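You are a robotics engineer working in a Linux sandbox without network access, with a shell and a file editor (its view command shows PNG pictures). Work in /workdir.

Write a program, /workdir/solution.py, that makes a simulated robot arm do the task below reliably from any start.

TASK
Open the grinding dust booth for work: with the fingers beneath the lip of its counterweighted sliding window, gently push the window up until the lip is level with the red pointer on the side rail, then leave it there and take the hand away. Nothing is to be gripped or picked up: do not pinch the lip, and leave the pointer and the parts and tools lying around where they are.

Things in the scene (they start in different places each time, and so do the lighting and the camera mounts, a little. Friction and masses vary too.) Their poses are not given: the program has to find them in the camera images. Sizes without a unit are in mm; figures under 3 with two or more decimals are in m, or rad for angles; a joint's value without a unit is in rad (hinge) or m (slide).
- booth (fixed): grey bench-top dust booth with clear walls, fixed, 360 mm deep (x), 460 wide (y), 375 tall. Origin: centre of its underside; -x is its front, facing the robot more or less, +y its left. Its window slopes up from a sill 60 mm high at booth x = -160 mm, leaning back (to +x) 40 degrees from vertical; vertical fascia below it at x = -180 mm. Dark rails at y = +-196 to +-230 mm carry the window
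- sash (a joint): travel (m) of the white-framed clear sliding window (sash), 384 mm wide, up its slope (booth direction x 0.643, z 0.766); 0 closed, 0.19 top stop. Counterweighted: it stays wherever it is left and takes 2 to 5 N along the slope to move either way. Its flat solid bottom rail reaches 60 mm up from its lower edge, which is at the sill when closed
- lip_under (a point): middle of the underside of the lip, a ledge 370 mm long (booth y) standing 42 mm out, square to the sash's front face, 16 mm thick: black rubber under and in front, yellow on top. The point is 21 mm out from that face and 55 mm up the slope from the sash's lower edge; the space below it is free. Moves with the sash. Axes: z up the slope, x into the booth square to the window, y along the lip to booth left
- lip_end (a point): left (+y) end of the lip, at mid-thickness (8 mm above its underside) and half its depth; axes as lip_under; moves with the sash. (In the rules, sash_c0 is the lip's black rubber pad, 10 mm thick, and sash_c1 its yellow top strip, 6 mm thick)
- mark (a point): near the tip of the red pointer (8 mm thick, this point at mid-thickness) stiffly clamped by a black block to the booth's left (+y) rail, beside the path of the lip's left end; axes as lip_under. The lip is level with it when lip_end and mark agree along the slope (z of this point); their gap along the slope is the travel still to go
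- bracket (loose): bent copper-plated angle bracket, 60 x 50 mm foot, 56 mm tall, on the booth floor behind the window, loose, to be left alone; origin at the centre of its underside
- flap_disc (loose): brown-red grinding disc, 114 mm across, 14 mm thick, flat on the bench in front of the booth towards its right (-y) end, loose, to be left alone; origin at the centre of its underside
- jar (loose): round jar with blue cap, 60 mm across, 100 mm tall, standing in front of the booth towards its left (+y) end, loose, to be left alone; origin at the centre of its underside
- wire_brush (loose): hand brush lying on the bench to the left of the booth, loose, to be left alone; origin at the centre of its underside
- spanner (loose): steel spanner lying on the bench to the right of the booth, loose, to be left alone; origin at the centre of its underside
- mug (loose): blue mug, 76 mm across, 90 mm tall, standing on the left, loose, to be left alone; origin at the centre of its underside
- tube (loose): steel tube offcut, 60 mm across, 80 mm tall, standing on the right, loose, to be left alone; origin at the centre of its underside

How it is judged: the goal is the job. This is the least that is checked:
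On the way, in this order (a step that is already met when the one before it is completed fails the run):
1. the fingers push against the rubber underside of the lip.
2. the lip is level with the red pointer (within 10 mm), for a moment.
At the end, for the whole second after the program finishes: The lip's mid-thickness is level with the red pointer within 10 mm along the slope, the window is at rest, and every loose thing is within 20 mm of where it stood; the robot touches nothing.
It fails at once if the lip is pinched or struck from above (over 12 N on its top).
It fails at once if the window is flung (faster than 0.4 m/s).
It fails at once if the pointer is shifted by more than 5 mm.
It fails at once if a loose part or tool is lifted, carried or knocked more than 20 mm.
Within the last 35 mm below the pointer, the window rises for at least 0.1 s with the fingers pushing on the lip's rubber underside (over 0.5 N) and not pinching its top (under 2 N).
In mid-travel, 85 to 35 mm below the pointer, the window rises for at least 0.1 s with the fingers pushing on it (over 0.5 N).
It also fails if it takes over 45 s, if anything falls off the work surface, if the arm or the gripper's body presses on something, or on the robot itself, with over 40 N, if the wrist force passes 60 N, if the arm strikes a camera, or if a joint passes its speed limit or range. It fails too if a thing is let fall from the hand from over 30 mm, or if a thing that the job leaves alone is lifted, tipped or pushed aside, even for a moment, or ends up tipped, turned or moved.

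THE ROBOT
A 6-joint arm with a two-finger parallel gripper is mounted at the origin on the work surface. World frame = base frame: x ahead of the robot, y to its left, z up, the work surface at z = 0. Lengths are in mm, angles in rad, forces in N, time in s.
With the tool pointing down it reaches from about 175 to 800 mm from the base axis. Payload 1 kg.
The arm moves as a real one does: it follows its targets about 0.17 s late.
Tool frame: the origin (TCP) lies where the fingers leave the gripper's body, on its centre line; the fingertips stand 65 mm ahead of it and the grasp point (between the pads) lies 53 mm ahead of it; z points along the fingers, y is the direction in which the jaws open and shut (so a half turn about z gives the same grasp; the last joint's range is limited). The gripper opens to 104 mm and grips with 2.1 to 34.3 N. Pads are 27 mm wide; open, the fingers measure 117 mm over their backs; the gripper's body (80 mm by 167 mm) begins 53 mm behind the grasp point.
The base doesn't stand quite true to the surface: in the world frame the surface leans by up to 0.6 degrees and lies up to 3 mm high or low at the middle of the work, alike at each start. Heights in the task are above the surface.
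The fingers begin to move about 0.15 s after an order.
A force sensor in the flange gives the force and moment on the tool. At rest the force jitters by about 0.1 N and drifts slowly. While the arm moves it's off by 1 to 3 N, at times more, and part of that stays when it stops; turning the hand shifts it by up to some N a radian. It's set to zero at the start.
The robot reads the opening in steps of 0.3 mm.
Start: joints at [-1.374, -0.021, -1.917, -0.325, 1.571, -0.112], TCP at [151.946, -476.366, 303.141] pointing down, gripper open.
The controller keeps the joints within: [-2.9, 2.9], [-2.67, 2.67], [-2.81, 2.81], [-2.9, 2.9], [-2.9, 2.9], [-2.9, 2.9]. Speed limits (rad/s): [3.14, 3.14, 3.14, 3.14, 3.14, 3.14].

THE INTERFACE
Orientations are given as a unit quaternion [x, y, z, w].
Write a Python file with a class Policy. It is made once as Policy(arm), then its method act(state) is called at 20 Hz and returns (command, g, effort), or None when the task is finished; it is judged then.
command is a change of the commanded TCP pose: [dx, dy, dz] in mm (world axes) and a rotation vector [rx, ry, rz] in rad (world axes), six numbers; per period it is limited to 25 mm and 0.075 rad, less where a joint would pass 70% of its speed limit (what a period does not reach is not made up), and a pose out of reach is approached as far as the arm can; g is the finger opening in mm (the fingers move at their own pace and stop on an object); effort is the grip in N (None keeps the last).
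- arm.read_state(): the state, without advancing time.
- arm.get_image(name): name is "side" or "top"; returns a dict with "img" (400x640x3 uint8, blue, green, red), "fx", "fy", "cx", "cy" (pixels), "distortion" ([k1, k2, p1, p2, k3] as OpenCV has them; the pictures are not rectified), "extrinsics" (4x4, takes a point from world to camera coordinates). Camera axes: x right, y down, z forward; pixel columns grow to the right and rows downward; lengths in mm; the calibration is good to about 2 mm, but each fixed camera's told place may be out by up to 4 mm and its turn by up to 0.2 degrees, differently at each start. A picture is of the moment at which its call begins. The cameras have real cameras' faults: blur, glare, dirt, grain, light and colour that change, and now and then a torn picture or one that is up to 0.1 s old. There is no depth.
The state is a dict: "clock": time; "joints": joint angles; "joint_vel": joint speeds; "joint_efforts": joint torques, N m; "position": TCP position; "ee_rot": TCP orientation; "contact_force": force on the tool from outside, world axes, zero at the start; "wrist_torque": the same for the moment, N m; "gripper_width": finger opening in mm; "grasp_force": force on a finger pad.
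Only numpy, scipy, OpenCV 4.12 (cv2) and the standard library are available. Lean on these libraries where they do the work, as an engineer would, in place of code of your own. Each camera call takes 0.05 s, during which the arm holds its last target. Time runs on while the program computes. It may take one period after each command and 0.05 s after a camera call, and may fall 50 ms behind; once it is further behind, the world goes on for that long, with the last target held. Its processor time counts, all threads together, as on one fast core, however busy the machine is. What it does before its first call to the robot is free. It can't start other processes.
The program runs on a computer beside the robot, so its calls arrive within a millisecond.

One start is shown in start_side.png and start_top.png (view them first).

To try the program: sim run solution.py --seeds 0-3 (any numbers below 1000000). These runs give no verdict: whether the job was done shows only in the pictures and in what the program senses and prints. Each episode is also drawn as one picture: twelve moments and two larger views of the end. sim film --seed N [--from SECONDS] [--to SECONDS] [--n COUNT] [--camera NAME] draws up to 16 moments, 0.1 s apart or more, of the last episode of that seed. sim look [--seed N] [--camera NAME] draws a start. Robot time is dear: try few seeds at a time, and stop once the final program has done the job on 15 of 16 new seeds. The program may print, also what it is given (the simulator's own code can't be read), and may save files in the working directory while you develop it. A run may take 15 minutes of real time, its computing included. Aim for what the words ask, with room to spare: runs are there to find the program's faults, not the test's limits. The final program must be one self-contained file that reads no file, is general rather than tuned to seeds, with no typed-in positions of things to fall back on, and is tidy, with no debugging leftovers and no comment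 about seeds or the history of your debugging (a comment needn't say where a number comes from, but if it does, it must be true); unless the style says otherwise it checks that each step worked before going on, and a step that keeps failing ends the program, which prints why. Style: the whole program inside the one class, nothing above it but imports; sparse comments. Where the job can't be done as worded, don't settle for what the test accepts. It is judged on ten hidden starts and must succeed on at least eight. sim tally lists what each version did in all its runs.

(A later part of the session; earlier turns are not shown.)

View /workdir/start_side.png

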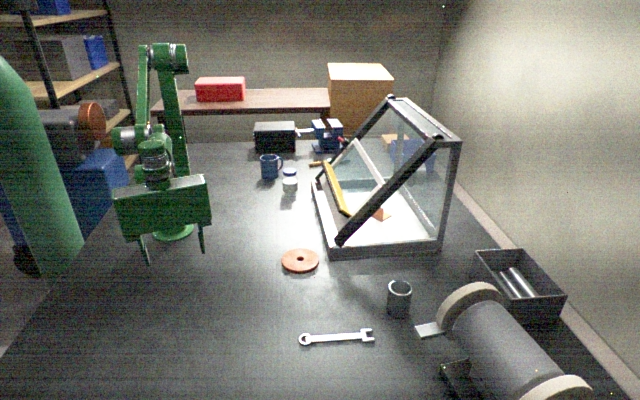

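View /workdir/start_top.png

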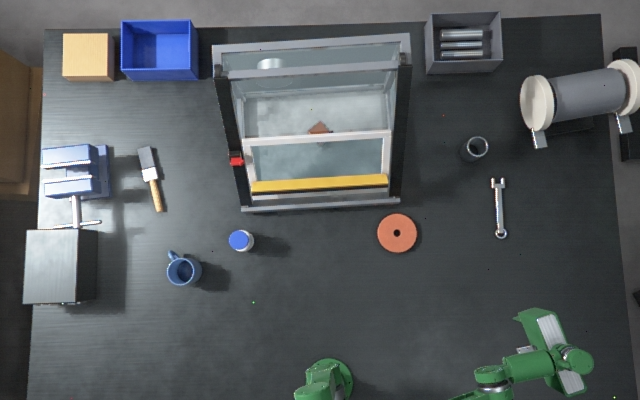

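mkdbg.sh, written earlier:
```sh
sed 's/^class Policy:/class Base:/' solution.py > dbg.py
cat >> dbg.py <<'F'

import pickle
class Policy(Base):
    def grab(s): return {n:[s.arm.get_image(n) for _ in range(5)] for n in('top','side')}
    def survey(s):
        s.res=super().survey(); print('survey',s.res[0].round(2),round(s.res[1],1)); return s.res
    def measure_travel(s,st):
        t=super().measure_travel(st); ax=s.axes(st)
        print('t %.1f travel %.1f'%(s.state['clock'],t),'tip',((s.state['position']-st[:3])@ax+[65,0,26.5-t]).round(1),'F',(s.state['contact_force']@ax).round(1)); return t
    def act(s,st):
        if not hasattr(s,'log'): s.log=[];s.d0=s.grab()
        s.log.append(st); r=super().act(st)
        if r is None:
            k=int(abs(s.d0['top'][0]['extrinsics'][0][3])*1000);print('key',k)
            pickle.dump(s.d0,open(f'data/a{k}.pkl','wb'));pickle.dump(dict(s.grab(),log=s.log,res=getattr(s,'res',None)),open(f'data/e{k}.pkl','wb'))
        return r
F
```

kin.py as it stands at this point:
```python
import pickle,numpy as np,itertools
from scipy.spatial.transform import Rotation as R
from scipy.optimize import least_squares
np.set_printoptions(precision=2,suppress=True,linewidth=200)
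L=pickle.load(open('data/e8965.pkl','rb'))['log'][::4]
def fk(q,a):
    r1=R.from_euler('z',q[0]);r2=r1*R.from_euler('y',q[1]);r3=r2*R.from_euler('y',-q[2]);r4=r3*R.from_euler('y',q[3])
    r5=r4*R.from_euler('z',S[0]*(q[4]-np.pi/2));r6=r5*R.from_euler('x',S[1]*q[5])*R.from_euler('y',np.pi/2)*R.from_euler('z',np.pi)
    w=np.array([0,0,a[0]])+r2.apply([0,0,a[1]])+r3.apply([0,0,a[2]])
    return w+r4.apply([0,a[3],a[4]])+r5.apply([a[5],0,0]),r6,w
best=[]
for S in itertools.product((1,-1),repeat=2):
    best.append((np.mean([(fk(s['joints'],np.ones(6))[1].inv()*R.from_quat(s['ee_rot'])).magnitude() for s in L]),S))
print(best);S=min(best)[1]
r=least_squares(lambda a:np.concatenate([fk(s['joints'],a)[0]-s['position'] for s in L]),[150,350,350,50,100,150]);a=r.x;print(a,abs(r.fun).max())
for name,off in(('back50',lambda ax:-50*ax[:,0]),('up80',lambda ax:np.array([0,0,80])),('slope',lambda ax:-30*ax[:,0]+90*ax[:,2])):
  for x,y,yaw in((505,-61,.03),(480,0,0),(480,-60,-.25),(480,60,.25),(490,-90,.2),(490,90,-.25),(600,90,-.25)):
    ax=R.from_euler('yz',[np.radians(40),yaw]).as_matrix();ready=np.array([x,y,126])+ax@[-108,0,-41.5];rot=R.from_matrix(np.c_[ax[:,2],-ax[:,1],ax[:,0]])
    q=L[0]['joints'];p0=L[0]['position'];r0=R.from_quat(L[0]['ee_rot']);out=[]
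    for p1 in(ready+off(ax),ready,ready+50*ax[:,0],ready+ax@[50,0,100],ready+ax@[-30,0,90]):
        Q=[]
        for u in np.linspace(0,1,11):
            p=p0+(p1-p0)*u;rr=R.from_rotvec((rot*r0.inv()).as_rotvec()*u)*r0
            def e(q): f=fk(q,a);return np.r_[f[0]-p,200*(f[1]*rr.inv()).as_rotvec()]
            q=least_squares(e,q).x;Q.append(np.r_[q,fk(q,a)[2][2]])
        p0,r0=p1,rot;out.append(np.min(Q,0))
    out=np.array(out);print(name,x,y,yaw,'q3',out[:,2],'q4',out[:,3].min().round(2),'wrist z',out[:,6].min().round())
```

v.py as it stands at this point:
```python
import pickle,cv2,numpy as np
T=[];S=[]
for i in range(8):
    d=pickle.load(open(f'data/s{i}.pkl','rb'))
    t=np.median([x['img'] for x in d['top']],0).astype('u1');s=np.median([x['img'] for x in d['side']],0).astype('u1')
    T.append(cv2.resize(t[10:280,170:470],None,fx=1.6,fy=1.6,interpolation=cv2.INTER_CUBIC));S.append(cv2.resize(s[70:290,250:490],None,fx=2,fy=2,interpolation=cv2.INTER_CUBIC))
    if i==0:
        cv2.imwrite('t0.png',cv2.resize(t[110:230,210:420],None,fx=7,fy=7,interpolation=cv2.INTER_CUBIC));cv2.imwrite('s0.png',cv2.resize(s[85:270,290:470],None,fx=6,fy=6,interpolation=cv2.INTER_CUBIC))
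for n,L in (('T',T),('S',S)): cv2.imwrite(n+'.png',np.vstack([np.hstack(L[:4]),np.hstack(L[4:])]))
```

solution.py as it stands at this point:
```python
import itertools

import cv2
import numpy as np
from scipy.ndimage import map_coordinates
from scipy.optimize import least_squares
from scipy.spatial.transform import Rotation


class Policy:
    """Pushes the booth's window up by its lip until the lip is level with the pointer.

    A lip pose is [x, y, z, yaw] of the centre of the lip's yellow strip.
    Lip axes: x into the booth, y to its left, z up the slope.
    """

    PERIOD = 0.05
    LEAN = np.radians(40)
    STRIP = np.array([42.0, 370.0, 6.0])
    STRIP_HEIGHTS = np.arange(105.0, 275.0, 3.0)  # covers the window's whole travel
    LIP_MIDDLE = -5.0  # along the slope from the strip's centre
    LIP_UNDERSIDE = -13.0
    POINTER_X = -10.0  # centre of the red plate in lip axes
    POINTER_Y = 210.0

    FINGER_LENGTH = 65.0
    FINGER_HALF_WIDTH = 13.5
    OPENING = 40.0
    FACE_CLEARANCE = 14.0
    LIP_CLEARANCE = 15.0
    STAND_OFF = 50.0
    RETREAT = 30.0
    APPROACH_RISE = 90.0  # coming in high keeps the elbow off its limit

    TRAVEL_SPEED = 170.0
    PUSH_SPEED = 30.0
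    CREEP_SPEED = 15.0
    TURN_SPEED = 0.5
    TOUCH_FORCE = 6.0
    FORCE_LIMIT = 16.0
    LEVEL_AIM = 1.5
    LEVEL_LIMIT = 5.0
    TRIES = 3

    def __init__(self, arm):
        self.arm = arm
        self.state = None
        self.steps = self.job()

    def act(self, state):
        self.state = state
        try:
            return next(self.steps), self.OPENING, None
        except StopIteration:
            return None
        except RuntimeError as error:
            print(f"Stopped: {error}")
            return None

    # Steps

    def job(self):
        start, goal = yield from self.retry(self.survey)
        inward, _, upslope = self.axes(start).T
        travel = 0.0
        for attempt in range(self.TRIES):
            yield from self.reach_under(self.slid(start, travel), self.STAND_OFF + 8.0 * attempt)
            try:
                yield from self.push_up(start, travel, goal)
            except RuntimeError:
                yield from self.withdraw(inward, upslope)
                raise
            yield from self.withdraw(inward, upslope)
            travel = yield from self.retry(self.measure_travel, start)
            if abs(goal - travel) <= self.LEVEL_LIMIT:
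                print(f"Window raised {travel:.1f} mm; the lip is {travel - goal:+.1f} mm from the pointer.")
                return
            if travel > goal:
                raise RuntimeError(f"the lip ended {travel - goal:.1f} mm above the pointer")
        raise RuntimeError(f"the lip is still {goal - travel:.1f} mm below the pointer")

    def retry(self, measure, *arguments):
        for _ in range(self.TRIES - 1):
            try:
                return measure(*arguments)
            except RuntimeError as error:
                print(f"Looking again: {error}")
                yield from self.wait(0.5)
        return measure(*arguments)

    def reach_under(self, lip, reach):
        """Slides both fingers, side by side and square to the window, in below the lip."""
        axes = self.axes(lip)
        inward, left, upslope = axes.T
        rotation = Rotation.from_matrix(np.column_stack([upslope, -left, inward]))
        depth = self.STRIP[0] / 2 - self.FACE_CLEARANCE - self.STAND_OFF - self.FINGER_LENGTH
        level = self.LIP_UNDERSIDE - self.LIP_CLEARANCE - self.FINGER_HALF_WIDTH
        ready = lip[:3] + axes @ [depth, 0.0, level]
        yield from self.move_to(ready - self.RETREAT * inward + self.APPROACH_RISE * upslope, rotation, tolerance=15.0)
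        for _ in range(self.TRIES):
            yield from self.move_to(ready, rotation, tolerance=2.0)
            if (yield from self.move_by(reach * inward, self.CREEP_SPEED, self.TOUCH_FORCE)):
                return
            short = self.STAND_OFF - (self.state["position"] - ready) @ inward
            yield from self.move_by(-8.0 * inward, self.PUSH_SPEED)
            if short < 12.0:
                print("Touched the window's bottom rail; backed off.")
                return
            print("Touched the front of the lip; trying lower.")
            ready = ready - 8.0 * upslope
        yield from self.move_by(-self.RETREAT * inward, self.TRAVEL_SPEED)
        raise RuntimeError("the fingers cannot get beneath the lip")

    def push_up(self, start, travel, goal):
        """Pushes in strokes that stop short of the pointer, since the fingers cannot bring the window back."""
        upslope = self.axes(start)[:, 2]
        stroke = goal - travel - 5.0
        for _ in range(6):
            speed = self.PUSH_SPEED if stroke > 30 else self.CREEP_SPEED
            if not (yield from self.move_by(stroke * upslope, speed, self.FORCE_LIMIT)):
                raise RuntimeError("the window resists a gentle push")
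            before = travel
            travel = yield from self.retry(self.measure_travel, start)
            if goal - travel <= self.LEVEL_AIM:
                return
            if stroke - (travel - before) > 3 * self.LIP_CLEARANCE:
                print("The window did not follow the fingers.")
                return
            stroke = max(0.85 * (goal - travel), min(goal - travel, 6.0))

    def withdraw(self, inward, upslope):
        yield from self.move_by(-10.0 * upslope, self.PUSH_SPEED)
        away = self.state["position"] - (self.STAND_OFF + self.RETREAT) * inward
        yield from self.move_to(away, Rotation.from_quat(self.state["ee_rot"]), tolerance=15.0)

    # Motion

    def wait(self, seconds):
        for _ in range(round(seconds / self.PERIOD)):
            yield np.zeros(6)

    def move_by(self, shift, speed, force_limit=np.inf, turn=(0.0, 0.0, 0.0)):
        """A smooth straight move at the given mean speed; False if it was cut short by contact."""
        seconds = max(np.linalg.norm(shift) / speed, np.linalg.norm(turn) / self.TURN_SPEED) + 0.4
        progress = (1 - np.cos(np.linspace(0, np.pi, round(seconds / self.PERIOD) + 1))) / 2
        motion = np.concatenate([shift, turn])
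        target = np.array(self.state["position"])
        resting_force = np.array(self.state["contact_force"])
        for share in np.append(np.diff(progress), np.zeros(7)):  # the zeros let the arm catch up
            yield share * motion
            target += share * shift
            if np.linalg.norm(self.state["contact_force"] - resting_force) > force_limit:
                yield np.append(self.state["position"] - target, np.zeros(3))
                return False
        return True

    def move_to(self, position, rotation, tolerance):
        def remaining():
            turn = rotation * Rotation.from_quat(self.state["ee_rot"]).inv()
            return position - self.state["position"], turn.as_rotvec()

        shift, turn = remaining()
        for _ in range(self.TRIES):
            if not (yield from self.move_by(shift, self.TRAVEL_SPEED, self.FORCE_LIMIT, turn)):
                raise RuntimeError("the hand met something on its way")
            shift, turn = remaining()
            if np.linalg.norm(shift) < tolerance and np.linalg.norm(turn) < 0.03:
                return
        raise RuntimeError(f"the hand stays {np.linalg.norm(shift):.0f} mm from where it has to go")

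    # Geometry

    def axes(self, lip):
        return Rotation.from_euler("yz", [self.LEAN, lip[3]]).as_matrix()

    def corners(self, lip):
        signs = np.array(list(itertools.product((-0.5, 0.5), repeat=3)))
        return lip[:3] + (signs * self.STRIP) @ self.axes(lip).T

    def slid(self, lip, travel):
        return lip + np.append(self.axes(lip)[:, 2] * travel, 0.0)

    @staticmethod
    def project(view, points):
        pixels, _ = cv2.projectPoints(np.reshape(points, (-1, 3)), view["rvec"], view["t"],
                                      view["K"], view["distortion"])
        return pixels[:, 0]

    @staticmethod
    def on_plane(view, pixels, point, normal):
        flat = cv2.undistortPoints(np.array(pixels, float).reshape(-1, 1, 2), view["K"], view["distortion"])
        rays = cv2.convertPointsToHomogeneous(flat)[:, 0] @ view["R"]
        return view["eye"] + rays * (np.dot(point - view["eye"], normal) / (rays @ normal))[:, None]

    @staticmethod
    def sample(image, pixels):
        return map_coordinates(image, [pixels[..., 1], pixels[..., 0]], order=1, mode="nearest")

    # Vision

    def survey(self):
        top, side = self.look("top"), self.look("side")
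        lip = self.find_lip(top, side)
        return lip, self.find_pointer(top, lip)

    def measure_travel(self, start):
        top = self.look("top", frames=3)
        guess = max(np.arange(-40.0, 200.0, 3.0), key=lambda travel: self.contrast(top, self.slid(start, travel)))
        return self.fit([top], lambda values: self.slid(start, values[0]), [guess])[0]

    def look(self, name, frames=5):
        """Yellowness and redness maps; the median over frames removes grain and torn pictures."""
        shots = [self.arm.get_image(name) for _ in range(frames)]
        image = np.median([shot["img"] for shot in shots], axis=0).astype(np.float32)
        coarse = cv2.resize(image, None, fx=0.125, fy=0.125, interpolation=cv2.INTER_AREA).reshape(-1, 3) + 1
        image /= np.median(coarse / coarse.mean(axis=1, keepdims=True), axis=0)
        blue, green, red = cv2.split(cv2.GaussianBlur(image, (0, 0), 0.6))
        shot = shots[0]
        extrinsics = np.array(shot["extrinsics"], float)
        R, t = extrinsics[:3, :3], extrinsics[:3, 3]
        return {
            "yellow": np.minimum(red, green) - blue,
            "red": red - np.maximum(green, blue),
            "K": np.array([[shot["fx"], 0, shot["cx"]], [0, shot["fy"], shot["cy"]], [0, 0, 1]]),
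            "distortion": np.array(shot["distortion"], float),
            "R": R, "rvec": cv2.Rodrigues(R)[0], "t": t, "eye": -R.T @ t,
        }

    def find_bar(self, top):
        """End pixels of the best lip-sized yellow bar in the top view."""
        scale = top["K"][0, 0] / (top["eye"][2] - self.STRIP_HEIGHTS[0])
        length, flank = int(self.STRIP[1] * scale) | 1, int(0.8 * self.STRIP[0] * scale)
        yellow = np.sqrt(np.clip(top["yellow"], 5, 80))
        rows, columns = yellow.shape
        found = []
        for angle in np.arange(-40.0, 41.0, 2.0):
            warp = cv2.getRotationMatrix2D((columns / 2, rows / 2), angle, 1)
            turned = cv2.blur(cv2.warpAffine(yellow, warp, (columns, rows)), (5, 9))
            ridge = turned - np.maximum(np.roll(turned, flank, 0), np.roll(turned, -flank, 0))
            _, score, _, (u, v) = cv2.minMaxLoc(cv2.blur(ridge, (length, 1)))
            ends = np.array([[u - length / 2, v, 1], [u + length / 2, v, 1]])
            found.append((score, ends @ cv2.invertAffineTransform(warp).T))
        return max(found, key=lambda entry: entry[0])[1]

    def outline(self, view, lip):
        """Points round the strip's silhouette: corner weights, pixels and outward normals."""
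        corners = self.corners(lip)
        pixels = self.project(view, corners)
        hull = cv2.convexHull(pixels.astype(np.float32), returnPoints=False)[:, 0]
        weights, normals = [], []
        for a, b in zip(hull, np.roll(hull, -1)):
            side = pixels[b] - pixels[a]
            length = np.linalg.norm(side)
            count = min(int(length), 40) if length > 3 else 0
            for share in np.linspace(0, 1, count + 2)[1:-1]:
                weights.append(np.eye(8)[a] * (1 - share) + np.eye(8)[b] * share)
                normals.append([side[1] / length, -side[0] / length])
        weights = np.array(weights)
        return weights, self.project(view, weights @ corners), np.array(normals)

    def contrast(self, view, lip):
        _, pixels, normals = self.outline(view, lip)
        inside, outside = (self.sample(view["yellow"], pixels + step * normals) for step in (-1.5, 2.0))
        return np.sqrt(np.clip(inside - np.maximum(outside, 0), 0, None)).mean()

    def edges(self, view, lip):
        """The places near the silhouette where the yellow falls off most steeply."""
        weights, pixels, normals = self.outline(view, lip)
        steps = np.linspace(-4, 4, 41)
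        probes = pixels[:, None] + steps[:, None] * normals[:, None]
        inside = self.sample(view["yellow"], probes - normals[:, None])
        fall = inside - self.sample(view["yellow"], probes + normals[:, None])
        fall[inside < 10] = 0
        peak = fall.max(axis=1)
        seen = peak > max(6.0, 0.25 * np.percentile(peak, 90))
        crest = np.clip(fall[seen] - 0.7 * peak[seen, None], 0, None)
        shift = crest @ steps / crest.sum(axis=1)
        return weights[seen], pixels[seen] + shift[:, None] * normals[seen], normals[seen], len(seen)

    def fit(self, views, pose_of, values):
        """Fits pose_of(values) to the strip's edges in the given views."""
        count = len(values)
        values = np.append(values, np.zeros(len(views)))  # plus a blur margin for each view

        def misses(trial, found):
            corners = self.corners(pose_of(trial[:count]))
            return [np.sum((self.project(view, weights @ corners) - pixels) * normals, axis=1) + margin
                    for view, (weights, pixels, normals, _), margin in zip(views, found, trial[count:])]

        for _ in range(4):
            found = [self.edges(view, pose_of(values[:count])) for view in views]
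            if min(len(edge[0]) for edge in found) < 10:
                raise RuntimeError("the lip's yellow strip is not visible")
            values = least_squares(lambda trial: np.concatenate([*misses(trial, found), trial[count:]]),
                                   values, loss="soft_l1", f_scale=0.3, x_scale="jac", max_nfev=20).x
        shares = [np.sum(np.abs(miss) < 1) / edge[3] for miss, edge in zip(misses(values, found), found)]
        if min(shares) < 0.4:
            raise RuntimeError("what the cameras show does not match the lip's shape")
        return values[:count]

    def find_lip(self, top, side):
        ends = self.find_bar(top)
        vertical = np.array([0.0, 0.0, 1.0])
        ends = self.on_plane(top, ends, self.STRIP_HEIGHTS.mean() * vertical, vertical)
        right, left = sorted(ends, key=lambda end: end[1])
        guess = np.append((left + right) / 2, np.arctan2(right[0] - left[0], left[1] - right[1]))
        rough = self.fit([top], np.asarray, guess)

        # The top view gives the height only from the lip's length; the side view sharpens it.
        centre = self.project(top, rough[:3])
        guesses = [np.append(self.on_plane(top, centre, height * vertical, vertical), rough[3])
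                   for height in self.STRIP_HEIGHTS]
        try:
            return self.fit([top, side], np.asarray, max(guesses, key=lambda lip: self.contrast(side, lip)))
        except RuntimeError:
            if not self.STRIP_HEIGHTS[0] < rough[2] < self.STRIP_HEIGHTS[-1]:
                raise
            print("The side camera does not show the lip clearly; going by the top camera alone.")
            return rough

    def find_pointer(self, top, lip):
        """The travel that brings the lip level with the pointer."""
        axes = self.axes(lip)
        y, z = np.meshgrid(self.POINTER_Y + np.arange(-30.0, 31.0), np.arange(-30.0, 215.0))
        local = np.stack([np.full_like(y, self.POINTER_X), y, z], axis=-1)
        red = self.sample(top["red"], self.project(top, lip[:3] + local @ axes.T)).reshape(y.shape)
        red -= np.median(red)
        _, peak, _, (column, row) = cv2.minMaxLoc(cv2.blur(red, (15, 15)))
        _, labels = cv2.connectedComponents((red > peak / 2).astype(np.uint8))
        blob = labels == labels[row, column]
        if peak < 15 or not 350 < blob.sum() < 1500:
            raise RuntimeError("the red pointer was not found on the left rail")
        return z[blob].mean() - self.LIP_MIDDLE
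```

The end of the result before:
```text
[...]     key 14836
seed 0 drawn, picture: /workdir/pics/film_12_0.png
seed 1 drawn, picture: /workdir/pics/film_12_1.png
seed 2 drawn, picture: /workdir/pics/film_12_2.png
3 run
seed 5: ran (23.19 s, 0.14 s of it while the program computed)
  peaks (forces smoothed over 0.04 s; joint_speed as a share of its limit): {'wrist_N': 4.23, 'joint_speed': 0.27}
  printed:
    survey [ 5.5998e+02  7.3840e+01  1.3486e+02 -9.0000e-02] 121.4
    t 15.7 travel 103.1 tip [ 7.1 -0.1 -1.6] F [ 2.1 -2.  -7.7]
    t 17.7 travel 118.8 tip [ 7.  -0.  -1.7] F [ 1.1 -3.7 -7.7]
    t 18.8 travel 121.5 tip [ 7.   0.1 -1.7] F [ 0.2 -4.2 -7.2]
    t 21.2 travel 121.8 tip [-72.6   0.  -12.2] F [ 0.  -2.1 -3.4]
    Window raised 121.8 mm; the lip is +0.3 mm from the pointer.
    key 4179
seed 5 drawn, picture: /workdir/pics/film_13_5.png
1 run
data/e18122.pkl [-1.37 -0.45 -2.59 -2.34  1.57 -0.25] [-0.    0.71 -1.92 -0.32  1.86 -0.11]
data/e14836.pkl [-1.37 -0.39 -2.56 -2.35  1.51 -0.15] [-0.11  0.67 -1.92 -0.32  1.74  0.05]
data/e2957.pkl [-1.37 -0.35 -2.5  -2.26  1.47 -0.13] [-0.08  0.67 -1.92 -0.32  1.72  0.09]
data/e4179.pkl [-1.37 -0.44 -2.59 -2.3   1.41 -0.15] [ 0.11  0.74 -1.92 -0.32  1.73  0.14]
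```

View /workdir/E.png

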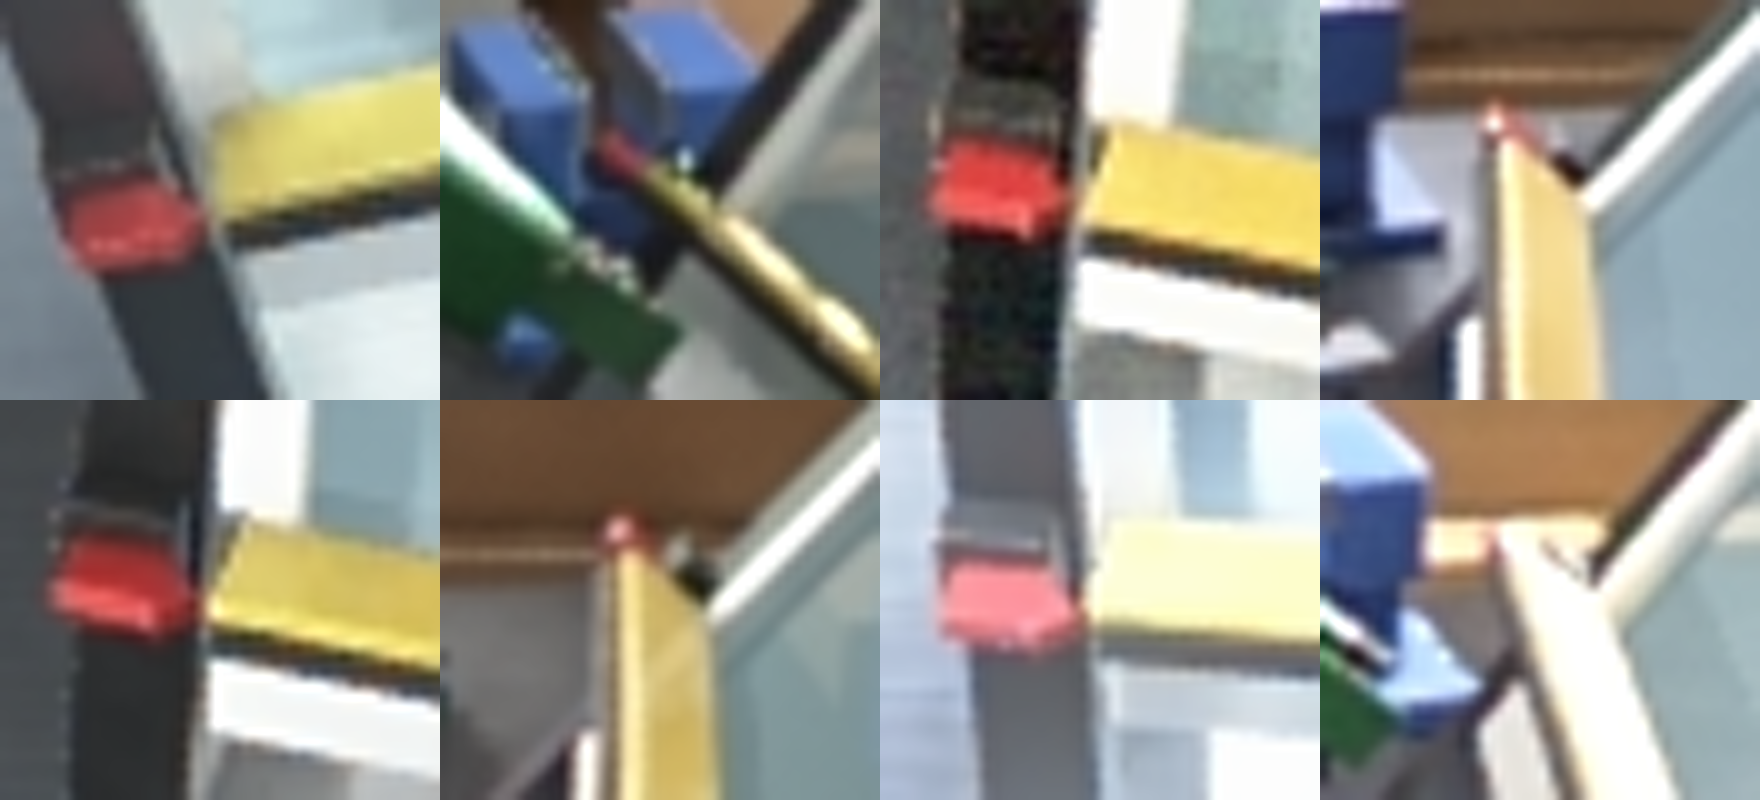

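```bash
cd /workdir; sed -i 's/LIP_CLEARANCE = 15.0/LIP_CLEARANCE = 18.0/' solution.py; sh mkdbg.sh
for c in "a 0,0,22" "b 22,0,0"; do set -- $c; cp dbg.py inj_$1.py; cat >> inj_$1.py <<E
    def reach_under(s,lip,reach): return super().reach_under(lip+np.append(s.axes(lip)@[$2],0),reach)
E
sim run inj_$1.py --seeds 3; done
cp dbg.py inj_c.py; cat >> inj_c.py <<E
    def look(s,name,frames=5):
        v=super().look(name,frames)
        if name=='side': v['yellow']*=0
        return v
E
sim run inj_c.py --seeds 5
```

```bash
cd /workdir; sed -n 1,175p solution.py
```

```text
seed 3: ran (24.6 s, 0.35 s of it while the program computed)
  peaks (forces smoothed over 0.04 s; joint_speed as a share of its limit): {'wrist_N': 10.45, 'joint_speed': 0.28}
  printed:
    survey [ 5.0545e+02 -6.1410e+01  1.3127e+02  3.0000e-02] 121.2
    Touched the front of the lip; trying lower.
    t 18.6 travel 112.4 tip [ 6.9 -0.1 -0.1] F [ 2.9 -0.6 -3.8]
    t 20.1 travel 119.9 tip [ 6.9 -0.1 -0.2] F [ 2.2 -0.8 -4. ]
    t 22.6 travel 120.5 tip [-72.7  -0.  -10.9] F [-0.2 -0.1 -1.2]
    Window raised 120.5 mm; the lip is -0.7 mm from the pointer.
    key 8965
seed 3 drawn, picture: /workdir/pics/film_14_3.png
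1 run
seed 3: ran (22.32 s, 0.17 s of it while the program computed)
  peaks (forces smoothed over 0.04 s; joint_speed as a share of its limit): {'wrist_N': 13.19, 'joint_speed': 0.31}
  printed:
    survey [ 5.0545e+02 -6.1410e+01  1.3127e+02  3.0000e-02] 121.2
    Touched the front of the lip; trying lower.
    Touched the front of the lip; trying lower.
    Touched the front of the lip; trying lower.
    Stopped: the fingers cannot get beneath the lip
    key 8965
seed 3 drawn, picture: /workdir/pics/film_15_3.png
1 run
seed 5: ran (22.89 s, 0.29 s of it while the program computed)
  peaks (forces smoothed over 0.04 s; joint_speed as a share of its limit): {'wrist_N': 4.3, 'joint_speed': 0.26}
  printed:
    The side camera does not show the lip clearly; going by the top camera alone.
    survey [ 5.5826e+02  7.3550e+01  1.4915e+02 -1.0000e-01] 119.7
    t 15.6 travel 106.5 tip [ 7.1 -0.1 -9.8] F [ 1.9 -2.1 -7.4]
    t 17.3 travel 117.6 tip [ 7.  -0.  -9.6] F [ 1.4 -3.3 -7.2]
    t 18.4 travel 119.7 tip [ 7.   0.  -9.6] F [ 1.2 -4.1 -7.5]
    t 20.9 travel 120.2 tip [-72.6   0.  -20.2] F [-0.6 -2.3 -4.1]
    Window raised 120.2 mm; the lip is +0.5 mm from the pointer.
    key 4179
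seed 5 drawn, picture: /workdir/pics/film_16_5.png
1 run
```

```text
import itertools

import cv2
import numpy as np
from scipy.ndimage import map_coordinates
from scipy.optimize import least_squares
from scipy.spatial.transform import Rotation


class Policy:
    """Pushes the booth's window up by its lip until the lip is level with the pointer.

    A lip pose is [x, y, z, yaw] of the centre of the lip's yellow strip.
    Lip axes: x into the booth, y to its left, z up the slope.
    """

    PERIOD = 0.05
    LEAN = np.radians(40)
    STRIP = np.array([42.0, 370.0, 6.0])
    STRIP_HEIGHTS = np.arange(105.0, 275.0, 3.0)  # covers the window's whole travel
    LIP_MIDDLE = -5.0  # along the slope from the strip's centre
    LIP_UNDERSIDE = -13.0
    POINTER_X = -10.0  # centre of the red plate in lip axes
    POINTER_Y = 210.0

    FINGER_LENGTH = 65.0
    FINGER_HALF_WIDTH = 13.5
    OPENING = 40.0
    FACE_CLEARANCE = 14.0
    LIP_CLEARANCE = 18.0
    STAND_OFF = 50.0
    RETREAT = 30.0
    APPROACH_RISE = 90.0  # coming in high keeps the elbow off its limit

    TRAVEL_SPEED = 170.0
    PUSH_SPEED = 30.0
    CREEP_SPEED = 15.0
    TURN_SPEED = 0.5
    TOUCH_FORCE = 6.0
    FORCE_LIMIT = 16.0
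    LEVEL_AIM = 1.5
    LEVEL_LIMIT = 5.0
    TRIES = 3

    def __init__(self, arm):
        self.arm = arm
        self.state = None
        self.steps = self.job()

    def act(self, state):
        self.state = state
        try:
            return next(self.steps), self.OPENING, None
        except StopIteration:
            return None
        except RuntimeError as error:
            print(f"Stopped: {error}")
            return None

    # Steps

    def job(self):
        start, goal = yield from self.retry(self.survey)
        inward, _, upslope = self.axes(start).T
        travel = 0.0
        for attempt in range(self.TRIES):
            yield from self.reach_under(self.slid(start, travel), self.STAND_OFF + 8.0 * attempt)
            try:
                yield from self.push_up(start, travel, goal)
            except RuntimeError:
                yield from self.withdraw(inward, upslope)
                raise
            yield from self.withdraw(inward, upslope)
            travel = yield from self.retry(self.measure_travel, start)
            if abs(goal - travel) <= self.LEVEL_LIMIT:
                print(f"Window raised {travel:.1f} mm; the lip is {travel - goal:+.1f} mm from the pointer.")
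                return
            if travel > goal:
                raise RuntimeError(f"the lip ended {travel - goal:.1f} mm above the pointer")
        raise RuntimeError(f"the lip is still {goal - travel:.1f} mm below the pointer")

    def retry(self, measure, *arguments):
        for _ in range(self.TRIES - 1):
            try:
                return measure(*arguments)
            except RuntimeError as error:
                print(f"Looking again: {error}")
                yield from self.wait(0.5)
        return measure(*arguments)

    def reach_under(self, lip, reach):
        """Slides both fingers, side by side and square to the window, in below the lip."""
        axes = self.axes(lip)
        inward, left, upslope = axes.T
        rotation = Rotation.from_matrix(np.column_stack([upslope, -left, inward]))
        depth = self.STRIP[0] / 2 - self.FACE_CLEARANCE - self.STAND_OFF - self.FINGER_LENGTH
        level = self.LIP_UNDERSIDE - self.LIP_CLEARANCE - self.FINGER_HALF_WIDTH
        ready = lip[:3] + axes @ [depth, 0.0, level]
        yield from self.move_to(ready - self.RETREAT * inward + self.APPROACH_RISE * upslope, rotation, tolerance=15.0)
        for _ in range(self.TRIES):
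            yield from self.move_to(ready, rotation, tolerance=2.0)
            if (yield from self.move_by(reach * inward, self.CREEP_SPEED, self.TOUCH_FORCE)):
                return
            short = self.STAND_OFF - (self.state["position"] - ready) @ inward
            yield from self.move_by(-8.0 * inward, self.PUSH_SPEED)
            if short < 12.0:
                print("Touched the window's bottom rail; backed off.")
                return
            print("Touched the front of the lip; trying lower.")
            ready = ready - 8.0 * upslope
        yield from self.move_by(-self.RETREAT * inward, self.TRAVEL_SPEED)
        raise RuntimeError("the fingers cannot get beneath the lip")

    def push_up(self, start, travel, goal):
        """Pushes in strokes that stop short of the pointer, since the fingers cannot bring the window back."""
        upslope = self.axes(start)[:, 2]
        stroke = goal - travel - 5.0
        for _ in range(6):
            speed = self.PUSH_SPEED if stroke > 30 else self.CREEP_SPEED
            if not (yield from self.move_by(stroke * upslope, speed, self.FORCE_LIMIT)):
                raise RuntimeError("the window resists a gentle push")
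            before = travel
            travel = yield from self.retry(self.measure_travel, start)
            if goal - travel <= self.LEVEL_AIM:
                return
            if stroke - (travel - before) > 3 * self.LIP_CLEARANCE:
                print("The window did not follow the fingers.")
                return
            stroke = max(0.85 * (goal - travel), min(goal - travel, 6.0))

    def withdraw(self, inward, upslope):
        yield from self.move_by(-10.0 * upslope, self.PUSH_SPEED)
        away = self.state["position"] - (self.STAND_OFF + self.RETREAT) * inward
        yield from self.move_to(away, Rotation.from_quat(self.state["ee_rot"]), tolerance=15.0)

    # Motion

    def wait(self, seconds):
        for _ in range(round(seconds / self.PERIOD)):
            yield np.zeros(6)

    def move_by(self, shift, speed, force_limit=np.inf, turn=(0.0, 0.0, 0.0)):
        """A smooth straight move at the given mean speed; False if it was cut short by contact."""
        seconds = max(np.linalg.norm(shift) / speed, np.linalg.norm(turn) / self.TURN_SPEED) + 0.4
        progress = (1 - np.cos(np.linspace(0, np.pi, round(seconds / self.PERIOD) + 1))) / 2
        motion = np.concatenate([shift, turn])
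        target = np.array(self.state["position"])
        resting_force = np.array(self.state["contact_force"])
        for share in np.append(np.diff(progress), np.zeros(7)):  # the zeros let the arm catch up
            yield share * motion
            target += share * shift
            if np.linalg.norm(self.state["contact_force"] - resting_force) > force_limit:
                yield np.append(self.state["position"] - target, np.zeros(3))
                return False
        return True

    def move_to(self, position, rotation, tolerance):
        def remaining():
            turn = rotation * Rotation.from_quat(self.state["ee_rot"]).inv()
            return position - self.state["position"], turn.as_rotvec()

        shift, turn = remaining()
        for _ in range(self.TRIES):
            if not (yield from self.move_by(shift, self.TRAVEL_SPEED, self.FORCE_LIMIT, turn)):
                raise RuntimeError("the hand met something on its way")
            shift, turn = remaining()
            if np.linalg.norm(shift) < tolerance and np.linalg.norm(turn) < 0.03:
                return
        raise RuntimeError(f"the hand stays {np.linalg.norm(shift):.0f} mm from where it has to go")

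    # Geometry

    def axes(self, lip):
        return Rotation.from_euler("yz", [self.LEAN, lip[3]]).as_matrix()
```

```bash
cd /workdir; python3 - <<'E'
import pickle,numpy as np
from solution import Policy
d=pickle.load(open('data/e8965.pkl','rb'));p=Policy(None);l=d['res'][0];ax=p.axes(l)
print('deepest tip (face nominal 21):',max(((s['position']-l[:3])@ax)[0]+65 for s in d['log']))
s=open('solution.py').read()
a=s.index("        yield from self.move_to(ready - self.RETREAT");b=s.index("    def push_up")
s=s[:a]+'''        above = ready - self.RETREAT * inward + self.APPROACH_RISE * upslope
        yield from self.move_to(above, rotation, tolerance=15.0)
        for drop in (0.0, 10.0):
            yield from self.move_to(ready - drop * upslope, rotation, tolerance=2.0)
            if (yield from self.move_by(reach * inward, self.CREEP_SPEED, self.TOUCH_FORCE)):
                return
            short = self.STAND_OFF - (self.state["position"] - ready) @ inward
            print("The fingertips touched the window; backing off.")
            yield from self.move_by(-8.0 * inward, self.PUSH_SPEED)
            # An early touch may be the lip's front; a late or a repeated one is the flat rail below it.
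            if short < 12.0:
                return

'''+s[b:]
open('solution.py','w').write(s)
E
sh mkdbg.sh; cp dbg.py inj_b.py; cat >> inj_b.py <<E
    def reach_under(s,lip,reach): return super().reach_under(lip+np.append(s.axes(lip)@[22,0,0],0),reach)
E
sim run inj_b.py --seeds 3
```

```text
deepest tip (face nominal 21): 16.98584522991277
seed 3: ran (27.92 s, 0.32 s of it while the program computed)
  peaks (forces smoothed over 0.04 s; joint_speed as a share of its limit): {'wrist_N': 13.21, 'joint_speed': 0.31}
  printed:
    survey [ 5.0545e+02 -6.1410e+01  1.3127e+02  3.0000e-02] 121.2
    The fingertips touched the window; backing off.
    The fingertips touched the window; backing off.
    t 19.4 travel 88.2 tip [ 8.7 -0.2  0. ] F [ 2.5 -0.4 -4.2]
    t 22.2 travel 116.5 tip [ 8.7 -0.2 -0.2] F [ 2.1 -1.4 -4.3]
    t 23.4 travel 121.2 tip [ 8.7 -0.2 -0.1] F [ 2.2 -1.8 -4. ]
    t 25.9 travel 121.8 tip [-70.9  -0.1 -10.8] F [-0.1 -0.  -1. ]
    Window raised 121.8 mm; the lip is +0.6 mm from the pointer.
    key 8965
seed 3 drawn, picture: /workdir/pics/film_17_3.png
1 run
```

```bash
cd /workdir; sed -i 's/FACE_CLEARANCE = 14.0/FACE_CLEARANCE = 16.0/' solution.py; grep -n "CLEARANCE =" solution.py; sim run solution.py --seeds 100-107
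```

```text
29:    FACE_CLEARANCE = 16.0
30:    LIP_CLEARANCE = 18.0
seed 100: ran (22.15 s, 0.35 s of it while the program computed)
  peaks (forces smoothed over 0.04 s; joint_speed as a share of its limit): {'wrist_N': 3.82, 'joint_speed': 0.24}
  printed:
    Window raised 107.2 mm; the lip is +0.3 mm from the pointer.
seed 101: ran (23.12 s, 0.17 s of it while the program computed)
  peaks (forces smoothed over 0.04 s; joint_speed as a share of its limit): {'wrist_N': 4.92, 'joint_speed': 0.27}
  printed:
    Window raised 152.4 mm; the lip is +0.2 mm from the pointer.
seed 102: ran (21.66 s, 0.16 s of it while the program computed)
  peaks (forces smoothed over 0.04 s; joint_speed as a share of its limit): {'wrist_N': 3.79, 'joint_speed': 0.28}
  printed:
    Window raised 107.0 mm; the lip is +0.6 mm from the pointer.
seed 103: ran (20.61 s, 0.16 s of it while the program computed)
  peaks (forces smoothed over 0.04 s; joint_speed as a share of its limit): {'wrist_N': 5.29, 'joint_speed': 0.25}
  printed:
    Window raised 76.0 mm; the lip is +0.6 mm from the pointer.
seed 104: ran (23.19 s, 0.14 s of it while the program computed)
  peaks (forces smoothed over 0.04 s; joint_speed as a share of its limit): {'wrist_N': 5.82, 'joint_speed': 0.26}
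  printed:
    Window raised 137.1 mm; the lip is +0.2 mm from the pointer.
seed 105: ran (22.6 s, 0.15 s of it while the program computed)
  peaks (forces smoothed over 0.04 s; joint_speed as a share of its limit): {'wrist_N': 8.11, 'joint_speed': 0.28}
  printed:
    The fingertips touched the window; backing off.
    Window raised 98.2 mm; the lip is +0.7 mm from the pointer.
seed 106: ran (20.55 s, 0.25 s of it while the program computed)
  peaks (forces smoothed over 0.04 s; joint_speed as a share of its limit): {'wrist_N': 6.39, 'joint_speed': 0.26}
  printed:
    Window raised 73.8 mm; the lip is +0.3 mm from the pointer.
seed 107: ran (21.31 s, 0.16 s of it while the program computed)
  peaks (forces smoothed over 0.04 s; joint_speed as a share of its limit): {'wrist_N': 4.63, 'joint_speed': 0.28}
  printed:
    Window raised 83.1 mm; the lip is +0.6 mm from the pointer.
seed 100 drawn, picture: /workdir/pics/film_25_100.png
seed 101 drawn, picture: /workdir/pics/film_25_101.png
seed 102 drawn, picture: /workdir/pics/film_25_102.png
seed 103 drawn, picture: /workdir/pics/film_25_103.png
seed 104 drawn, picture: /workdir/pics/film_25_104.png
seed 105 drawn, picture: /workdir/pics/film_25_105.png
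seed 106 drawn, picture: /workdir/pics/film_25_106.png
seed 107 drawn, picture: /workdir/pics/film_25_107.png
8 run
```

View /workdir/pics/film_25_105.png

```bash
cd /workdir; f=$(sim film --seed 105 --from 8.5 --to 13 --n 4 --camera side | sed 's/.*picture: //'); cp $f part.png
```

View /workdir/part.png

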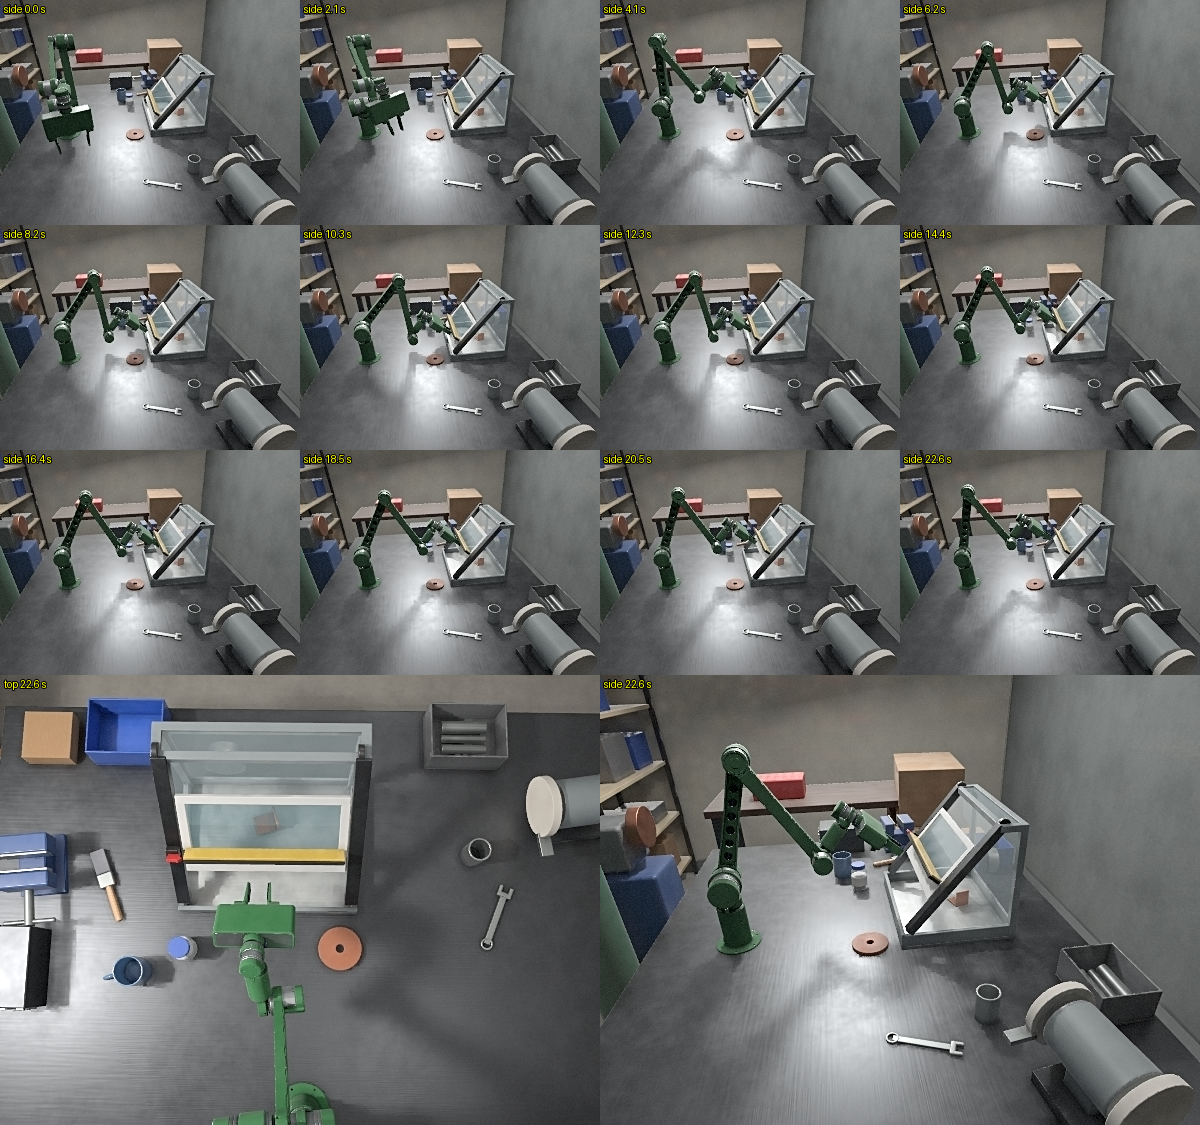

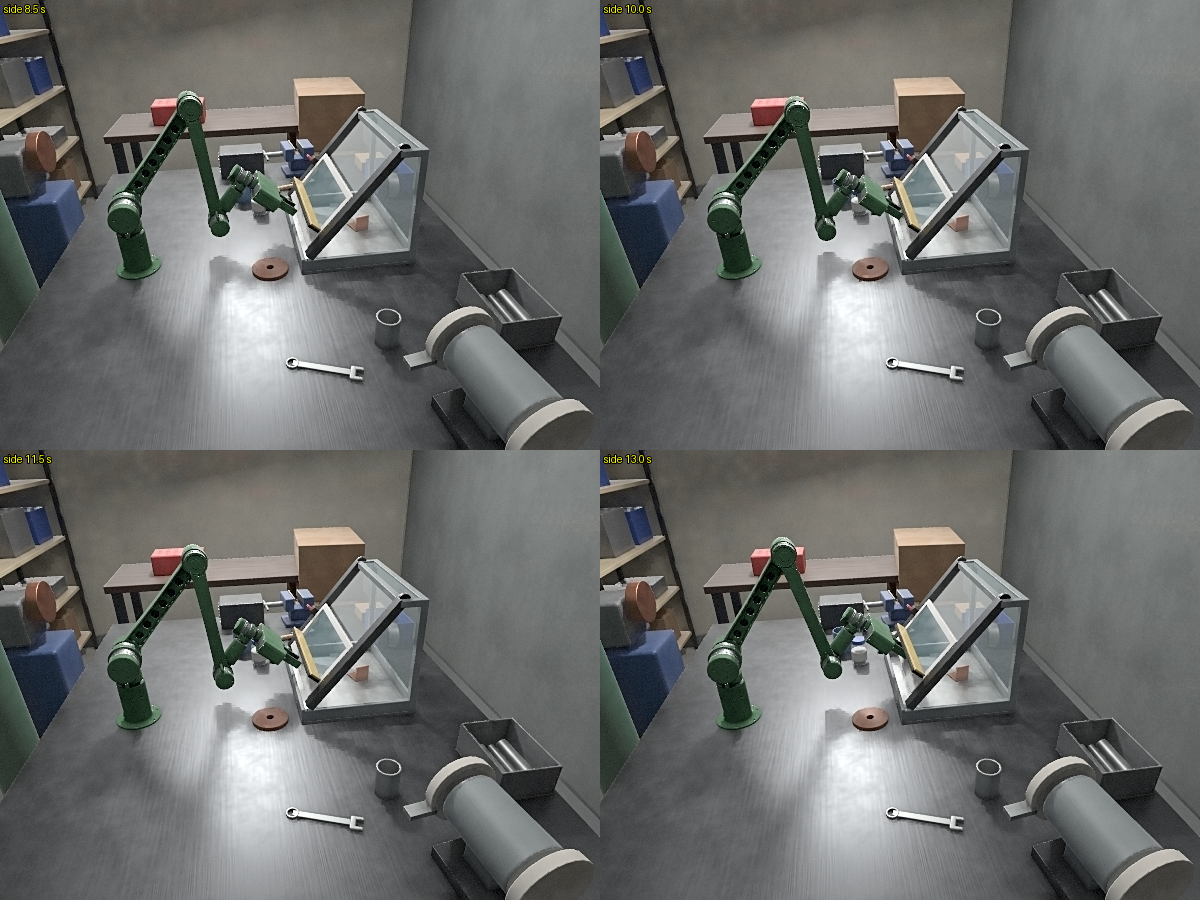

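```bash
cd /workdir; sh mkdbg.sh; sim run dbg.py --seeds 105 | tee o.txt; k=$(grep -o 'key [0-9]*' o.txt | cut -d' ' -f2); cat > one.py <<E
exec(open('off.py').read().split('T=[]')[0])
d=pickle.load(open('data/a$k.pkl','rb'));p=Policy(A(d));top,side=p.look('top'),p.look('side');l=p.find_lip(top,side);ax=p.axes(l)
print(l,p.fit([top],np.asarray,l));row=[]
for v,n in((top,'top'),(side,'side')):
    k=5;b=cv2.resize(np.median([x['img'] for x in d[n]],0).astype('u1'),None,fx=k,fy=k,interpolation=cv2.INTER_CUBIC)
    for q in p.outline(v,l)[1]: cv2.circle(b,tuple(((q+.5)*k-.5).round().astype(int).tolist()),1,(255,0,255),-1)
    o=(p.project(v,l[:3])[0]*k).astype(int);row.append(b[o[1]-300:o[1]+250,o[0]-450:o[0]+400])
cv2.imwrite('one.png',np.hstack(row))
for s in pickle.load(open('data/e$k.pkl','rb'))['log'][::2]:
    if 9.8<s['clock']<13: print('%.2f'%s['clock'],(s['position']-l[:3])@ax+[65,0,26.5],s['contact_force']@ax,round(s['grasp_force'],1))
E
python3 one.py
```

View /workdir/one.png

```text
seed 105: ran (23.65 s, 0.2 s of it while the program computed)
  peaks (forces smoothed over 0.04 s; joint_speed as a share of its limit): {'wrist_N': 9.11, 'joint_speed': 0.28}
  printed:
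    survey [561.61 106.09 124.18   0.  ] 97.5
    The fingertips touched the window; backing off.
    t 15.5 travel 67.9 tip [-5.3  0.   5.8] F [ 1.7 -1.1 -9.7]
    t 18.1 travel 93.7 tip [-5.5  0.   5.4] F [ 1.6 -1.1 -9.6]
    t 19.2 travel 97.7 tip [-5.5  0.   5.2] F [ 1.5 -1.3 -9.7]
    t 21.7 travel 98.2 tip [-85.2   0.   -5.4] F [-1.7 -1.3 -5.5]
    Window raised 98.2 mm; the lip is +0.7 mm from the pointer.
    key 16740
seed 105 drawn, picture: /workdir/pics/film_26_105.png
1 run
[561.65 106.14 123.93   0.  ] [559.14 103.71 144.56   0.  ]
9.85 [ -7.18   0.1  -17.72] [-2.18 -1.04 -5.22] 0.0
9.95 [ -5.42   0.11 -17.76] [-2.14 -1.43 -5.74] 0.0
10.05 [ -3.75   0.1  -17.78] [-1.42 -1.   -5.77] 0.0
10.15 [ -2.25   0.1  -17.76] [-1.97 -1.36 -5.38] 0.0
10.25 [ -0.84   0.11 -17.8 ] [-2.11 -1.32 -5.73] 0.0
10.35 [  0.41   0.11 -17.79] [-2.31 -1.04 -5.49] 0.0
10.45 [  1.51   0.1  -17.81] [-2.13 -1.15 -5.36] 0.0
10.55 [  2.14   0.11 -17.84] [-7.05 -2.07 -6.3 ] 2.4
10.65 [  2.22   0.12 -17.93] [-11.77  -2.95  -7.34] 4.8
10.75 [  2.2    0.11 -17.95] [-10.7   -2.56  -7.34] 4.3
10.85 [  2.16   0.09 -17.95] [-7.65 -2.15 -5.78] 2.8
10.95 [  2.02   0.09 -18.23] [-2.4  -1.28 -5.38] 0.1
11.05 [  0.77  -0.15 -18.8 ] [-1.67 -1.11 -5.71] 0.0
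11.15 [ -1.12  -0.35 -18.79] [-1.61 -1.12 -5.55] 0.0
11.25 [ -3.05  -0.3  -18.62] [-1.72 -0.98 -5.72] 0.0
11.35 [ -4.47  -0.2  -18.48] [-1.5  -1.17 -5.41] 0.0
11.45 [ -5.21  -0.04 -18.42] [-1.99 -1.35 -5.38] 0.0
11.55 [ -5.51   0.04 -18.41] [-1.87 -1.3  -5.31] 0.0
11.65 [ -5.63   0.08 -18.38] [-1.83 -1.27 -5.41] 0.0
11.75 [ -5.69   0.13 -18.36] [-1.61 -1.16 -5.4 ] 0.0
11.85 [ -5.77   0.1  -18.21] [-1.32 -1.09 -5.66] 0.0
11.95 [ -5.92   0.15 -17.93] [-1.49 -1.07 -5.66] 0.0
12.05 [ -5.93   0.17 -17.53] [-1.19 -0.74 -5.69] 0.0
12.15 [ -5.95   0.23 -16.75] [-1.21 -1.   -6.01] 0.0
12.25 [ -5.92   0.38 -15.18] [-1.73 -1.02 -6.14] 0.0
12.35 [ -5.9    0.56 -13.29] [-1.25 -1.33 -5.98] 0.0
12.45 [ -5.85   0.52 -11.09] [-1.15 -1.19 -5.75] 0.0
12.55 [-5.8   0.38 -8.64] [-2.   -1.82 -6.26] 0.0
12.65 [-5.77  0.26 -5.91] [-1.28 -1.19 -6.88] 0.0
12.75 [-5.74  0.2  -2.92] [-2.03 -1.19 -6.53] 0.0
12.85 [-5.72  0.16  0.26] [-1.33 -1.73 -5.81] 0.0
12.95 [-5.72  0.13  3.7 ] [-1.98 -1.26 -5.82] 0.0
```

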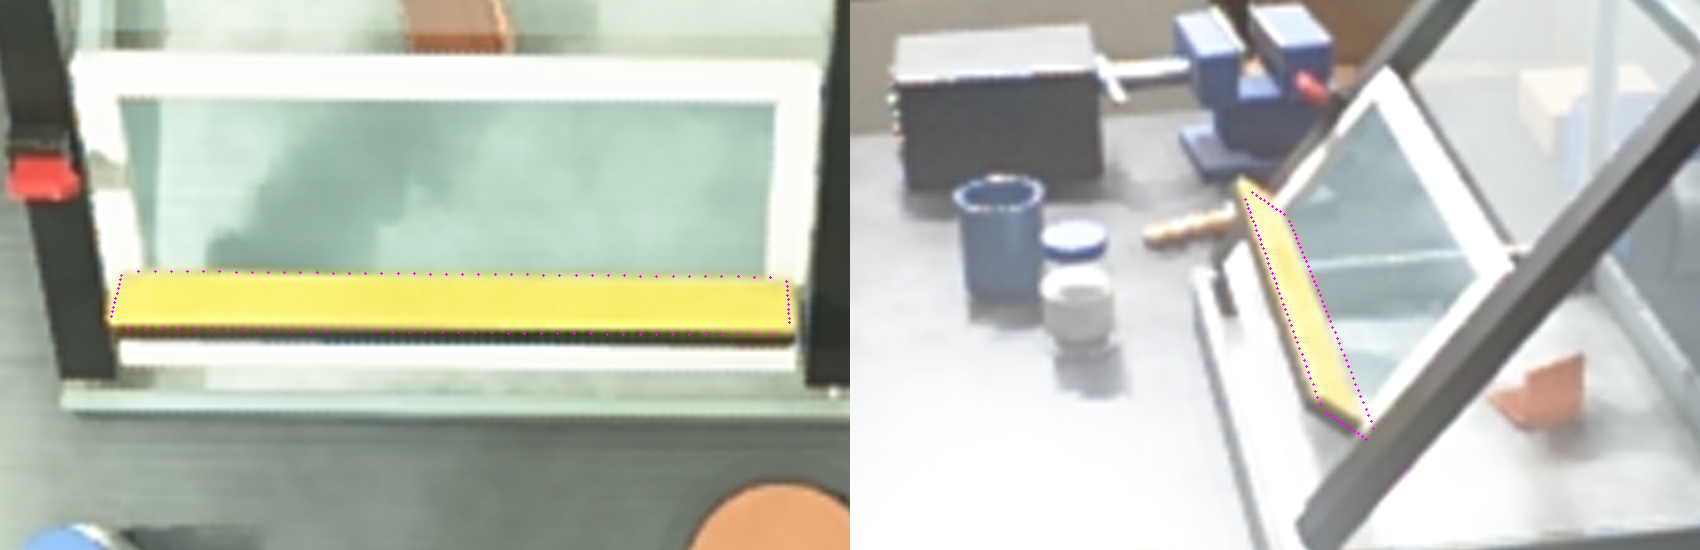

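```bash
cd /workdir; cat > tri.py <<'E'
exec(open('off.py').read().split('T=[]')[0])
truth={2957:(np.nan,-5.3),18122:(np.nan,.1),14836:(np.nan,-7),8965:(-4.2,-.2),4179:(np.nan,-1.7),16740:(-19,5.4)}
for f,t in [(f'data/a{k}.pkl',t) for k,t in truth.items()]+[(f'data/s{i}.pkl',(np.nan,)*2) for i in range(8)]:
    d=pickle.load(open(f,'rb'));p=Policy(A(d));top,side=p.look('top'),p.look('side');old=p.find_lip(top,side);ax=p.axes(old)
    T=old[:3]+ax@[np.nan_to_num(t[0]),0,np.nan_to_num(t[1])]
    r=p.fit([top],np.asarray,old);c=p.project(top,r[:3]);z=np.array([0,0,1.])
    G=[np.append(p.on_plane(top,c,h*z,z),r[3]) for h in np.arange(105,275,1.)]
    g=max(G,key=lambda l:p.contrast(side,l));po=lambda x:g+np.r_[x@side['R'][:2],0]
    cs=p.project(side,po(p.fit([side],po,np.zeros(2)))[:3])
    A1=min(G,key=lambda l:np.linalg.norm(p.project(side,l[:3])-cs))[:3]
    B=least_squares(lambda x:np.r_[(p.project(top,x)-c)[0],(p.project(side,x)-cs)[0]],A1)
    print(f,t,'err(n,s) old',((old[:3]-T)@ax)[::2],'ray',((A1-T)@ax)[::2],'tri',((B.x-T)@ax)[::2],B.fun,'z',B.x[2].round(1),r[2].round(1))
E
python3 tri.py
```

```text
data/a2957.pkl (nan, -5.3) err(n,s) old [-0.   5.3] ray [4.12 2.75] tri [3.27 1.86] [-0.04  0.45  0.55 -0.08] z 148.9 160.5
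data/a18122.pkl (nan, 0.1) err(n,s) old [ 0.  -0.1] ray [ 8.14 -7.38] tri [ 9.25 -5.54] [ 0.04 -0.79 -0.98  0.18] z 129.7 151.1
data/a14836.pkl (nan, -7) err(n,s) old [0. 7.] ray [2.83 5.22] tri [2.02 4.26] [-0.04  0.45  0.54 -0.08] z 145.8 151.4
data/a8965.pkl (-4.2, -0.2) err(n,s) old [4.2 0.2] ray [ 4.99 -0.69] tri [ 5.57 -0.78] [ 0.01 -0.12 -0.14  0.02] z 129.6 146.4
data/a4179.pkl (nan, -1.7) err(n,s) old [-0.   1.7] ray [0.72 1.5 ] tri [-0.02  0.93] [-0.03  0.33  0.42 -0.08] z 134.0 149.1
data/a16740.pkl (-19, 5.4) err(n,s) old [19.  -5.4] ray [8.05 5.08] tri [6.94 3.29] [-0.07  0.76  1.01 -0.18] z 138.3 144.6
data/s0.pkl (nan, nan) err(n,s) old [0. 0.] ray [ 4.04 -2.5 ] tri [ 3.24 -3.42] [-0.04  0.45  0.55 -0.08] z 148.8 160.6
data/s1.pkl (nan, nan) err(n,s) old [0. 0.] ray [ 7.36 -6.6 ] tri [ 9.11 -5.35] [ 0.04 -0.78 -0.97  0.18] z 129.8 151.1
data/s2.pkl (nan, nan) err(n,s) old [0. 0.] ray [ 2.87 -1.82] tri [ 2.08 -2.77] [-0.04  0.45  0.53 -0.08] z 145.8 153.1
data/s3.pkl (nan, nan) err(n,s) old [0. 0.] ray [ 0.91 -1.02] tri [ 1.48 -1.06] [ 0.02 -0.13 -0.15  0.02] z 129.6 146.6
data/s4.pkl (nan, nan) err(n,s) old [0. 0.] ray [-0.34 -0.3 ] tri [0.08 0.24] [ 0.02 -0.25 -0.31  0.05] z 147.2 152.0
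data/s5.pkl (nan, nan) err(n,s) old [0. 0.] ray [ 0.79 -0.25] tri [-0.14 -0.71] [-0.03  0.35  0.44 -0.08] z 134.2 149.2
data/s6.pkl (nan, nan) err(n,s) old [0. 0.] ray [ 1.55 -2.29] tri [ 2.03 -1.49] [ 0.04 -0.34 -0.41  0.04] z 156.3 156.0
data/s7.pkl (nan, nan) err(n,s) old [0. 0.] ray [-1.19  1.52] tri [-1.41  0.68] [-0.03  0.28  0.36 -0.07] z 140.5 146.3
```

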